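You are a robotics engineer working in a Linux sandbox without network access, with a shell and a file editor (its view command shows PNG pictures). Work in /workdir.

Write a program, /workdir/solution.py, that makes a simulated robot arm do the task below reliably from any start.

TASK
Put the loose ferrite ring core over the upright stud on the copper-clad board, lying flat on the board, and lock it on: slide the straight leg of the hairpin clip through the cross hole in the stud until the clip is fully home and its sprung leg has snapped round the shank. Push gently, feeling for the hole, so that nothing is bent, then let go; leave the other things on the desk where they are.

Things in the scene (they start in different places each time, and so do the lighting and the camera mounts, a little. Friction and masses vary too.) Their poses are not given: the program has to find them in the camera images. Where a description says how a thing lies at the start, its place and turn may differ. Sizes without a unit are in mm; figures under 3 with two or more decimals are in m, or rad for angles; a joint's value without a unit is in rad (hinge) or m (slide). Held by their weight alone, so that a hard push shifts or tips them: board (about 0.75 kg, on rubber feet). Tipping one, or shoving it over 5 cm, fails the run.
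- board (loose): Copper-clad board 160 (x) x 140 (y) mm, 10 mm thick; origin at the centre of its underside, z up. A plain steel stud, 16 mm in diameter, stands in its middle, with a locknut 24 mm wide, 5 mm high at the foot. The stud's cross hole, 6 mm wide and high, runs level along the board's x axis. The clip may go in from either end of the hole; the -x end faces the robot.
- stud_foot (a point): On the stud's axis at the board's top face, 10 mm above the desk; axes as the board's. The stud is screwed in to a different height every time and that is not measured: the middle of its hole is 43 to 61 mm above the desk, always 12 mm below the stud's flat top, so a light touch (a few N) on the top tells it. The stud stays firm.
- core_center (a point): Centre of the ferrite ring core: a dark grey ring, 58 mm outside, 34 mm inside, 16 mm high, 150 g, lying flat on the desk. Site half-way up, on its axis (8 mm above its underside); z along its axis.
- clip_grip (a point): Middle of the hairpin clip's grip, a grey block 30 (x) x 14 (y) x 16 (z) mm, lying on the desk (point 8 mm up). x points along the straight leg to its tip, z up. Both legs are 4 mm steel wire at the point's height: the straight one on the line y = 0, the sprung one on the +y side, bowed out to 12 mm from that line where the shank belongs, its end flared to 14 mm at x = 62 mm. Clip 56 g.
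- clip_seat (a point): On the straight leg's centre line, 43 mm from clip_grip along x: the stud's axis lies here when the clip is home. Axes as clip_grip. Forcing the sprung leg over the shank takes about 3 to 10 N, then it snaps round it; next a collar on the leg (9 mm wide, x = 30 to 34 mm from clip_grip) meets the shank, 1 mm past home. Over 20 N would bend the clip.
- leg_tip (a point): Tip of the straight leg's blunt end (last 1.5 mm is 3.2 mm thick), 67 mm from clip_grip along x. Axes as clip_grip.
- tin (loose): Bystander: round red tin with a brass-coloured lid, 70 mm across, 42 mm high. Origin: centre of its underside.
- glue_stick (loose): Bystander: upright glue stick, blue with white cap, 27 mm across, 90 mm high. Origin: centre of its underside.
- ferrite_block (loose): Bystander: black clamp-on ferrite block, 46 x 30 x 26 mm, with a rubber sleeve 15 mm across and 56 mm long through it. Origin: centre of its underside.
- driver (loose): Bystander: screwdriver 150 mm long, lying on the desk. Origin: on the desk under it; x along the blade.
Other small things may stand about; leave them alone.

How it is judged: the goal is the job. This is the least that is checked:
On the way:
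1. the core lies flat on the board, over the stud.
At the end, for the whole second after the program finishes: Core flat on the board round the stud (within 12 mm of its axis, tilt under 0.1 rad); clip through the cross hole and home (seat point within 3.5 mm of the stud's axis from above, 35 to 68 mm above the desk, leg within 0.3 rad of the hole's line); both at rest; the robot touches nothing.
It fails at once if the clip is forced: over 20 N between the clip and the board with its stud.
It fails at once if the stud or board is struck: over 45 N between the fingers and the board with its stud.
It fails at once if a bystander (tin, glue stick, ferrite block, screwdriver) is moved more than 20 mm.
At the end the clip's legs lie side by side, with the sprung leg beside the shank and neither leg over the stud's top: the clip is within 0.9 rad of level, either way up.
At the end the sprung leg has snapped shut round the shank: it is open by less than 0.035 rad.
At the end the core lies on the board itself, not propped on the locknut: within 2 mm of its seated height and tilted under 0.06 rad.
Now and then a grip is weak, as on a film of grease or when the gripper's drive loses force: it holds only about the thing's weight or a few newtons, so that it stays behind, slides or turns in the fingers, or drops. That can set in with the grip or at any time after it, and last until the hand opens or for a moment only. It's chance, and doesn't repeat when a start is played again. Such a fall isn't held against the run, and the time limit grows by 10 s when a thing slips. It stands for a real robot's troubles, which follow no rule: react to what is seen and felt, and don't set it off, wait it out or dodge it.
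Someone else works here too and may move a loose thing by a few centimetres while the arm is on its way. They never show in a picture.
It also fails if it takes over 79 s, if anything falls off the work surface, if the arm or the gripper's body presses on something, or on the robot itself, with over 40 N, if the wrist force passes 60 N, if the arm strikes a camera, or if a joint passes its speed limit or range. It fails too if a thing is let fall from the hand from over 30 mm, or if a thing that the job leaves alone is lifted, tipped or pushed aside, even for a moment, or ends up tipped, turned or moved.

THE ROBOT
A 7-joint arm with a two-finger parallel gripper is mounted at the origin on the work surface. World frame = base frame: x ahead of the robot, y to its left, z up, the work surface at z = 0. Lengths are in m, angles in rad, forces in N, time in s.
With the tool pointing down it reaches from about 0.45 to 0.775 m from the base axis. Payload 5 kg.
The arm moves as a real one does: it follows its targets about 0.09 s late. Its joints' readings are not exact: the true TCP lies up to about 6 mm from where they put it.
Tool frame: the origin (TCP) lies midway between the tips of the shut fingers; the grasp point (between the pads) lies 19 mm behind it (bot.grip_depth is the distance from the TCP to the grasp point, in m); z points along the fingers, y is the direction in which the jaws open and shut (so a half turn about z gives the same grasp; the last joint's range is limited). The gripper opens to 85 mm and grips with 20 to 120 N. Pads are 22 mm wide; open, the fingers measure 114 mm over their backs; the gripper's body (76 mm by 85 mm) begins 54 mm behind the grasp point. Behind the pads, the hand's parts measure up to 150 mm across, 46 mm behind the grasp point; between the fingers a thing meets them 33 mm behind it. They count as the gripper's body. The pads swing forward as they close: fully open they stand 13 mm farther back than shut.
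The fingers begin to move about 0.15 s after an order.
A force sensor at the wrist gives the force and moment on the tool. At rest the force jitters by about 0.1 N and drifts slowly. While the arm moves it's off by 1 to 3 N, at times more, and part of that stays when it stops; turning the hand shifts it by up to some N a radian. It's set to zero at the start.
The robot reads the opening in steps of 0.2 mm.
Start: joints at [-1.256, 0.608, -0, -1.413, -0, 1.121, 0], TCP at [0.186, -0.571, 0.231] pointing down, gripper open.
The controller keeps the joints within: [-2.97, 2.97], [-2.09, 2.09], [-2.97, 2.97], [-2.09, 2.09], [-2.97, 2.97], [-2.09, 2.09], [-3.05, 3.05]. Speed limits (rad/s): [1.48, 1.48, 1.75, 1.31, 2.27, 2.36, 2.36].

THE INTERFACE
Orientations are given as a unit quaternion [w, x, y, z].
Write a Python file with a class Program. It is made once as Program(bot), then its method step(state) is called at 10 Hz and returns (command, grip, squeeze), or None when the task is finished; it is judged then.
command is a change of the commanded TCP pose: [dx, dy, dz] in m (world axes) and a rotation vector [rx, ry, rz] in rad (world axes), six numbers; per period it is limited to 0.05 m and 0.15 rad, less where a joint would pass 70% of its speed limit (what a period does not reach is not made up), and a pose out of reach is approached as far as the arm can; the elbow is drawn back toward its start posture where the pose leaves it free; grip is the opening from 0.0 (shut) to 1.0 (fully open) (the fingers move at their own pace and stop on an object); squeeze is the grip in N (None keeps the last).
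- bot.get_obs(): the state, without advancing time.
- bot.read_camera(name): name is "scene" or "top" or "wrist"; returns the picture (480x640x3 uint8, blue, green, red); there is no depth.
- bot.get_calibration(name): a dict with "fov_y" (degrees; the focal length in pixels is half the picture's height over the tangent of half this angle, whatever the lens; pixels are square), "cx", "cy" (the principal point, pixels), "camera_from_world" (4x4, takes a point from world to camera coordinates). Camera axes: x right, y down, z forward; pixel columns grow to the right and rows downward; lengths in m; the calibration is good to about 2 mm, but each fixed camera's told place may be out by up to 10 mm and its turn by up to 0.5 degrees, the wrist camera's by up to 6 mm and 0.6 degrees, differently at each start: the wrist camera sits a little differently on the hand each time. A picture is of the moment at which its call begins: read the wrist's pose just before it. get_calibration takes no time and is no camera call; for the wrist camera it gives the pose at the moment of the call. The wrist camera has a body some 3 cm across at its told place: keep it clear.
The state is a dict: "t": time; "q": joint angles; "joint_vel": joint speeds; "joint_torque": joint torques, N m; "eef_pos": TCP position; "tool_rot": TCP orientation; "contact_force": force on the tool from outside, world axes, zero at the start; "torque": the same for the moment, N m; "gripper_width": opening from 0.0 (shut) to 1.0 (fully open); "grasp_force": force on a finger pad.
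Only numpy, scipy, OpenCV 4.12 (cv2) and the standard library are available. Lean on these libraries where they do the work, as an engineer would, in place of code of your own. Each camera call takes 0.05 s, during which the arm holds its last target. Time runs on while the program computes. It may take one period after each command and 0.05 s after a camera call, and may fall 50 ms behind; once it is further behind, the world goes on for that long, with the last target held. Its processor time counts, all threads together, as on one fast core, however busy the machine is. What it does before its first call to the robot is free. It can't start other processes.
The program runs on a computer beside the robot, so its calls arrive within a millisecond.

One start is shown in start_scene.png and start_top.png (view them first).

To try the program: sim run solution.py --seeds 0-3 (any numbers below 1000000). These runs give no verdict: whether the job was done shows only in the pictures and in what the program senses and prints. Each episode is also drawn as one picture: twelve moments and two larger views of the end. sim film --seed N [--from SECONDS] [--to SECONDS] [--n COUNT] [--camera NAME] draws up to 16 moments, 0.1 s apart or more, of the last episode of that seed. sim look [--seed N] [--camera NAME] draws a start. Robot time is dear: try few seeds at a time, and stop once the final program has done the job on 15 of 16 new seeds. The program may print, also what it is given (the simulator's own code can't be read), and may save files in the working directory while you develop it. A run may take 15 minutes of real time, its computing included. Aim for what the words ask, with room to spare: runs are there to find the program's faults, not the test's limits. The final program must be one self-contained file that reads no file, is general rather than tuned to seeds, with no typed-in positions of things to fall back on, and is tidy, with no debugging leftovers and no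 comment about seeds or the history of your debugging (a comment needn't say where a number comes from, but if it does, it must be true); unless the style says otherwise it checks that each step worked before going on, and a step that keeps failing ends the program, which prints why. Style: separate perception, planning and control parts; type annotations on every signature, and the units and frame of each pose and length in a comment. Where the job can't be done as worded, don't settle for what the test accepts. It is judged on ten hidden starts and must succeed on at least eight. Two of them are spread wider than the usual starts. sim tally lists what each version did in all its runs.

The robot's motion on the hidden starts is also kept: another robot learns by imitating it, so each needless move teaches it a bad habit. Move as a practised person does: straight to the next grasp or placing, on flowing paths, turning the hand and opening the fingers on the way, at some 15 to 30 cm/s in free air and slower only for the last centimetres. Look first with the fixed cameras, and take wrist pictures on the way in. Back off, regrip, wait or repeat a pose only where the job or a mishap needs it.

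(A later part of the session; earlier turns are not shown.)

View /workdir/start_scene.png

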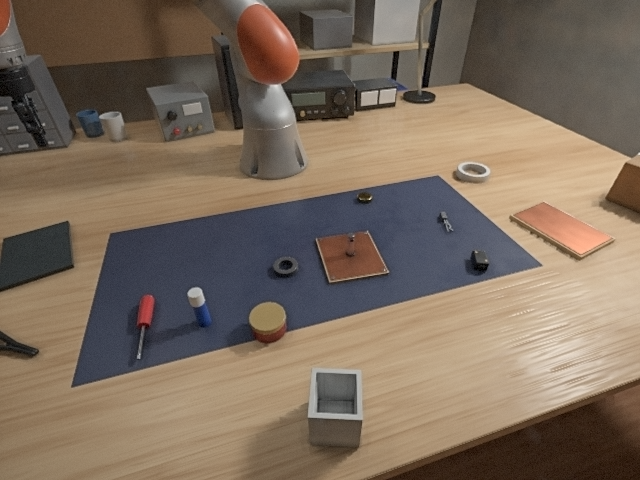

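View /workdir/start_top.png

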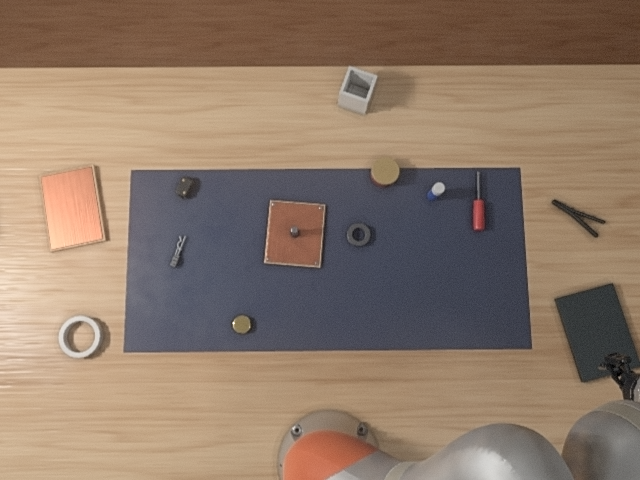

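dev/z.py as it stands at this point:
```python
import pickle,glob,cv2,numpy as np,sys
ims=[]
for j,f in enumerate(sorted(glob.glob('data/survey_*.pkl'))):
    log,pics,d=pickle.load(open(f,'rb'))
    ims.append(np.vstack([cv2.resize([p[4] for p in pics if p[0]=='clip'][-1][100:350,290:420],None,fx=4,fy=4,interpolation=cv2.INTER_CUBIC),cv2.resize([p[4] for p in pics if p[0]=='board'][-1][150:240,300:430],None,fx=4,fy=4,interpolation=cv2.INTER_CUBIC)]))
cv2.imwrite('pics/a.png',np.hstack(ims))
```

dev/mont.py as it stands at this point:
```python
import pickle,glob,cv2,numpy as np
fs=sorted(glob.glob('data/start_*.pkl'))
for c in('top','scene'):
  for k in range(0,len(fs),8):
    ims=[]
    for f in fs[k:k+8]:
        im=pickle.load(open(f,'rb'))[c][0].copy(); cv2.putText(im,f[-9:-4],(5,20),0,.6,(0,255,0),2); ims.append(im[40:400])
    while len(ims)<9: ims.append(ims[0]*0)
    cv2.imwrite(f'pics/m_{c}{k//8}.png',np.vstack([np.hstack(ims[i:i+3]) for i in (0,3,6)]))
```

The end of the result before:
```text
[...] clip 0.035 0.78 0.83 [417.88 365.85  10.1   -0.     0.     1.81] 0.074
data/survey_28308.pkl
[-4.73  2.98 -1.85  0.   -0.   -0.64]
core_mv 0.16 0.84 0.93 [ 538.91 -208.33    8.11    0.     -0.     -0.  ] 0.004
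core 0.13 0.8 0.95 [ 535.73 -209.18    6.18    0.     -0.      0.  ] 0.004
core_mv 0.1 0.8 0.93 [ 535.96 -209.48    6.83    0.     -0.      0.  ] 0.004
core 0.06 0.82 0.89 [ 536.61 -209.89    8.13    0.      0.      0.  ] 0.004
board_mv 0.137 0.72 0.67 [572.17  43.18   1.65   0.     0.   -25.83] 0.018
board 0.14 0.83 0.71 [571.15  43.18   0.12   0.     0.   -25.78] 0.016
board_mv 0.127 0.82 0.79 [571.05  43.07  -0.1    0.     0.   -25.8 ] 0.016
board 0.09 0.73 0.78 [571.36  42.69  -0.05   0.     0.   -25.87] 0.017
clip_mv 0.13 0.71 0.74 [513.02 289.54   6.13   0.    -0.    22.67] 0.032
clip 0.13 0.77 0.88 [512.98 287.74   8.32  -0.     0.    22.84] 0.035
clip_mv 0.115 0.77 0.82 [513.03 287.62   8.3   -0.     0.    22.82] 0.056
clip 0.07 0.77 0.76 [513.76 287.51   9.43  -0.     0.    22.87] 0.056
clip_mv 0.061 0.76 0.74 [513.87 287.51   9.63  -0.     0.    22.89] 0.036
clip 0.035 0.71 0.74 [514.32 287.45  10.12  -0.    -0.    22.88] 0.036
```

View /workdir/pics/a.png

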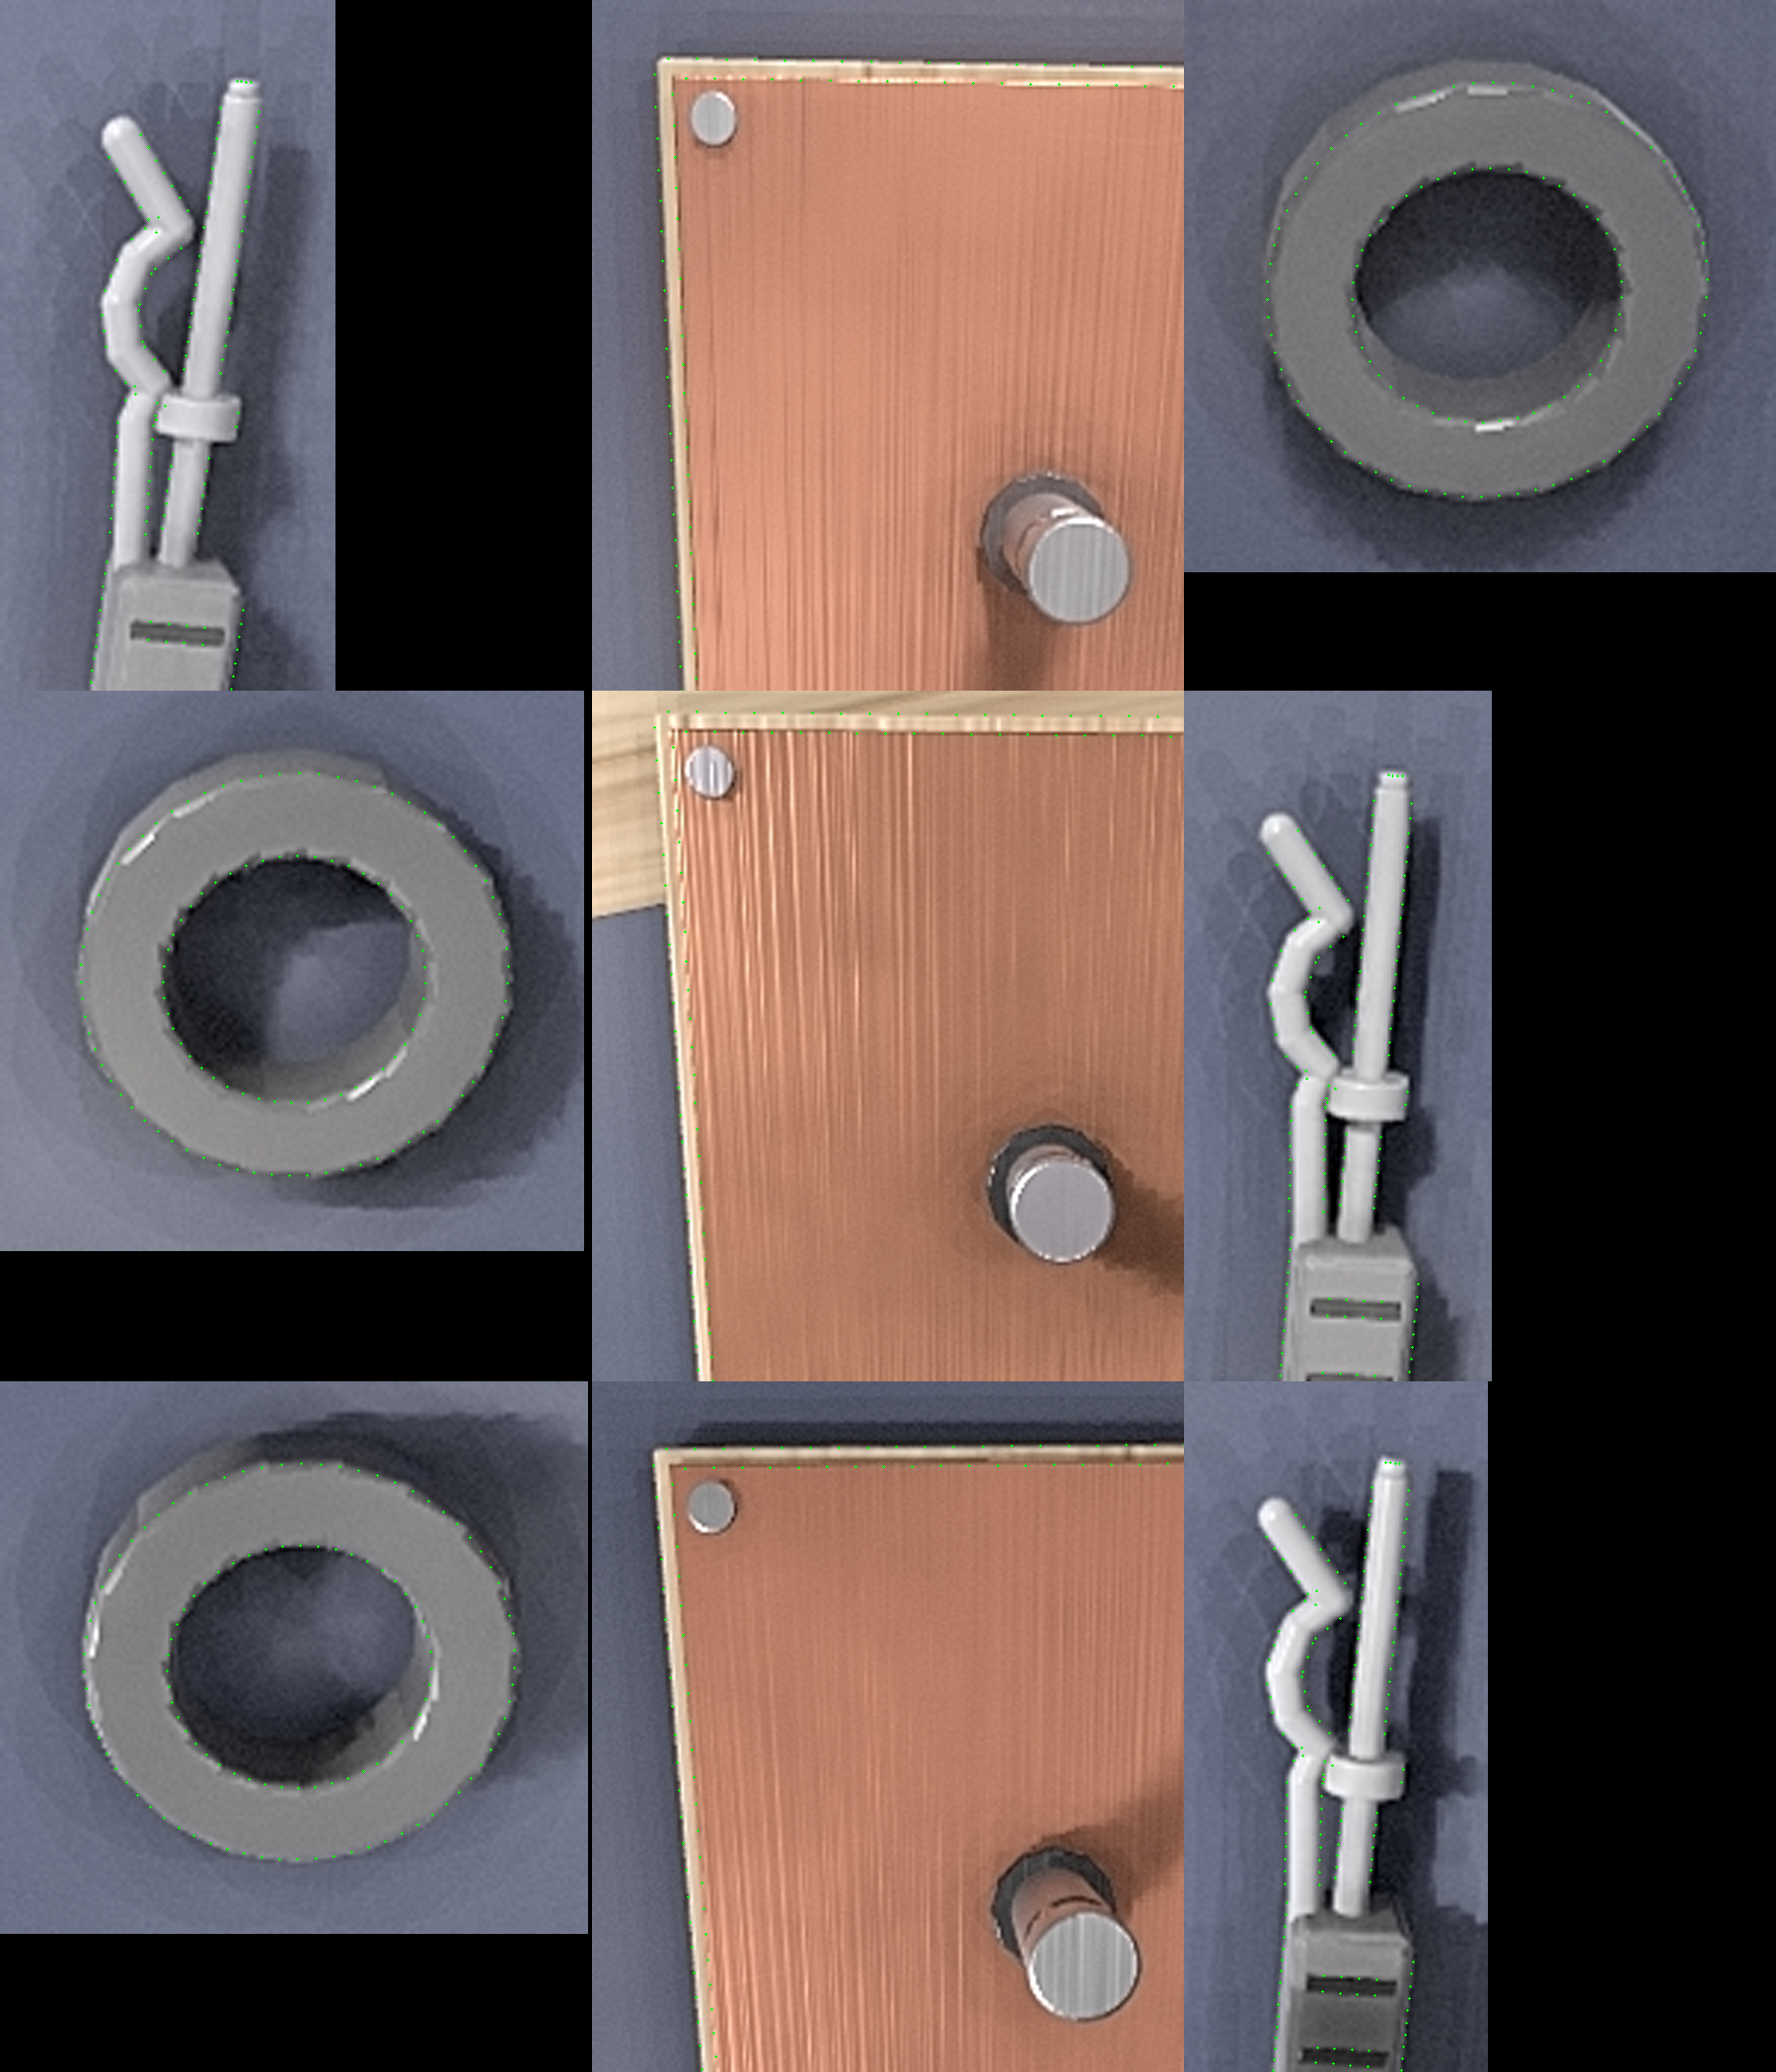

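```bash
cd /workdir; cat > dev/t4.py <<'E'
exec(open('dev/u.py').read())
def cop(im):
    b,g,r=cv2.split(im.astype('f4')+8);c=np.clip(((r-g)/(r+g)-.03)*900,0,255).astype('u1');return cv2.merge([c]*3)
def copper_outline(eye): return board_outline(eye)[120:]
ims=[]
for f in sorted(glob.glob('data/survey_*')):
    log,pics,d=pickle.load(open(f,'rb'));print(f)
    _,_,o,cal,im=pics[1];K=intrinsics_of(cal,im);C=cal['camera_from_world']@tool_pose(o);v=View(im,K,C)
    s=search(v,pads_outline,[make_pose([0,0,z*MM]) for z in (0,-3,3,-6,6)],12*MM,.5*MM)[0];g=fit(v,pads_outline,s.pose,[3*MM]*3+[1e-4,1e-4,.006]);C=C@g.pose
    for tag,c,o,cal,im in pics[2:]:
        if c!='wrist' or not tag.startswith('board') or 'up' in tag:continue
        v=View(im,K,C@np.linalg.inv(tool_pose(o)));vc=View(cop(im),K,C@np.linalg.inv(tool_pose(o)));xy,a=d['board']
        s=search(vc,copper_outline,[make_pose([*xy,0],a+da) for da in np.arange(-3,4)*.06],.05,.002)[0]
        g=fit(vc,copper_outline,s.pose,[.003]*3+[1e-4,1e-4,.04],(6,3));h=fit(v,board_outline,g.pose,[.001,.001,.003,1e-4,1e-4,.01],(2,1.5));print(tag,round(s.quality,2),round(g.quality,2),desc(g.pose),round(h.quality,2),desc(h.pose))
    ims.append(vc.picture)
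for f in sorted(glob.glob('data/start_*'))[:3]: ims.append(cop(pickle.load(open(f,'rb'))['top'][0]))
sheet(ims,3)
ims=[]
for f in sorted(glob.glob('data/start_*')):
    im,cal=pickle.load(open(f,'rb'))['top'];v=View(im,intrinsics_of(cal,im),cal['camera_from_world'])
    t=time.time();c=search(v,core_outline,[make_pose([.5,0,.008])],.6,.002,3);t1=time.time()
    k=search(v,clip_outline,[make_pose([.5,0,.008],a) for a in np.arange(0,6.28,.175)],.6,.002,4)
    print(f,round(t1-t,2),round(time.time()-t1,2),[(round(s.quality,2),*desc(s.pose)[:2].astype(int).tolist()) for s in c],[(round(s.quality,2),*desc(s.pose)[[0,1,5]].astype(int).tolist()) for s in k])
E
python3 dev/t4.py
```

View /workdir/pics/a.png

```text
data/survey_02062.pkl
board_mv 0.86 1.0 [561.15 103.54   2.45   0.    -0.    22.45] 0.86 [561.66 103.81   0.01   0.     0.    22.5 ]
board 0.86 0.99 [560.34 103.7    1.65   0.    -0.    22.55] 0.69 [560.85 103.84  -0.4    0.    -0.    22.59]
board_mv 0.86 1.0 [560.32 103.67   1.77   0.    -0.    22.51] 0.74 [560.89 103.83  -0.52   0.    -0.    22.59]
board 0.86 0.98 [560.73 103.79   1.91   0.     0.    22.52] 0.72 [560.86 103.6    1.8    0.     0.    22.52]
data/survey_02958.pkl
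board_mv 0.6 0.93 [656.95  26.36   3.2   -0.    -0.   -11.34] 0.89 [657.01  26.45   2.53  -0.    -0.   -11.44]
board 0.86 0.98 [656.48  26.47   2.52  -0.     0.   -11.6 ] 0.7 [656.66  26.85   0.67   0.     0.   -11.59]
board_mv 0.86 0.97 [656.47  26.51   2.52  -0.     0.   -11.62] 0.67 [656.47  26.54   2.13   0.     0.   -11.63]
board 0.82 0.93 [656.79  26.55   2.8   -0.     0.   -11.62] 0.75 [656.73  26.41   2.72  -0.     0.   -11.59]
data/survey_28308.pkl
board_mv 0.8 0.77 [572.55  42.73   4.4    0.    -0.   -25.58] 0.66 [572.19  43.05   1.99   0.    -0.   -25.9 ]
board 0.91 0.9 [571.14  42.63   2.38   0.    -0.   -25.78] 0.69 [571.14  43.15   0.13   0.    -0.   -25.77]
board_mv 0.91 0.92 [571.31  42.46   2.6    0.    -0.   -25.75] 0.75 [570.68  42.59   1.74   0.    -0.   -25.81]
board 0.83 0.81 [571.58  42.17   2.69   0.     0.   -25.77] 0.75 [571.92  41.8    2.07   0.     0.   -25.86]
data/start_01380.pkl 0.06 1.17 [(0.74, 602, -200), (0.5, 334, 214), (0.44, 314, 600)] [(0.5, 572, 314, -49), (0.47, 574, 240, -9), (0.46, 560, -396, 0), (0.45, 738, 594, -179)]
data/start_02062.pkl 0.05 1.52 [(0.74, 462, 444), (0.57, 318, 226), (0.45, 456, 434)] [(0.54, 484, -136, -29), (0.44, 516, 580, 100), (0.42, 974, -108, 80), (0.42, 906, -28, -19)]
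data/start_02958.pkl 0.06 1.45 [(0.78, 434, -100), (0.48, 296, 594), (0.44, 322, 210)] [(0.56, 418, 370, 0), (0.47, 528, 560, 90), (0.44, 704, -56, 160), (0.44, 570, -18, 80)]
data/start_17646.pkl 0.07 1.19 [(0.79, 434, 398), (0.53, 322, 216), (0.5, 430, 388)] [(0.49, 572, -88, 10), (0.45, 720, 594, -179), (0.45, 622, -578, -109), (0.43, 612, 578, -169)]
data/start_18104.pkl 0.05 1.3 [(0.77, 526, 300), (0.45, 14, -384), (0.45, 336, 210)] [(0.56, 546, -102, 0), (0.51, 730, 588, -179), (0.47, 546, -370, 0), (0.44, 930, -44, -19)]
data/start_18205.pkl 0.04 1.23 [(0.76, 406, 214), (0.49, 306, 600), (0.48, 304, 590)] [(0.48, 510, -120, -19), (0.45, 544, -22, 110), (0.44, 996, -124, 80), (0.44, 680, 4, -159)]
data/start_20446.pkl 0.04 1.32 [(0.75, 436, -154), (0.48, 282, 592), (0.48, 312, 208)] [(0.59, 392, 272, 10), (0.48, 700, 582, -169), (0.45, 650, -368, 170), (0.45, 524, -24, 70)]
data/start_23205.pkl 0.07 1.24 [(0.7, 572, -150), (0.49, 322, 210), (0.46, 292, 584)] [(0.49, 460, 270, -9), (0.48, 712, 578, -179), (0.47, 560, -352, 10), (0.45, 622, -336, -169)]
data/start_28308.pkl 0.04 1.41 [(0.75, 542, -206), (0.49, 334, 210), (0.48, 310, 596)] [(0.52, 520, 292, 20), (0.46, 728, 586, -179), (0.45, 966, -128, 160), (0.45, 990, -128, 80)]
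data/start_33876.pkl 0.11 1.58 [(0.77, 408, 322), (0.51, 328, 216), (0.43, 292, 596)] [(0.49, 422, -230, -29), (0.44, 610, -370, 10), (0.44, 586, 36, 170), (0.44, 528, 584, 90)]
data/start_38521.pkl 0.05 1.4 [(0.8, 396, 272), (0.5, 326, 206), (0.48, 308, 594)] [(0.59, 620, -206, 0), (0.47, 718, 582, -179), (0.47, 484, 56, 80), (0.45, 520, 176, -9)]
data/start_41505.pkl 0.04 1.39 [(0.73, 368, -240), (0.48, 326, 210), (0.46, 300, 596)] [(0.54, 472, 364, 20), (0.52, 718, 586, -169), (0.45, 550, -424, 30), (0.44, 912, -44, -19)]
data/start_44850.pkl 0.06 1.44 [(0.75, 452, 400), (0.51, 324, 200), (0.45, 302, 588)] [(0.49, 600, -196, -39), (0.47, 488, -404, 40), (0.45, 720, 582, -169), (0.45, 542, 544, 10)]
data/start_47557.pkl 0.04 1.26 [(0.76, 470, -126), (0.52, 328, 204), (0.45, 306, 590)] [(0.58, 362, 400, 0), (0.47, 550, 542, 10), (0.44, 492, 32, 110), (0.44, 612, -406, -149)]
data/start_61609.pkl 0.04 1.25 [(0.75, 516, -228), (0.46, 326, 202), (0.44, 296, 576)] [(0.51, 502, 234, 0), (0.46, 546, 540, 10), (0.46, 714, 574, -169), (0.43, 918, -52, -19)]
data/start_68183.pkl 0.04 1.18 [(0.72, 376, -208), (0.57, 324, 214), (0.41, 290, 600)] [(0.47, 386, 300, 0), (0.44, 526, 556, 90), (0.43, 984, -114, 80), (0.43, 538, 184, -19)]
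```

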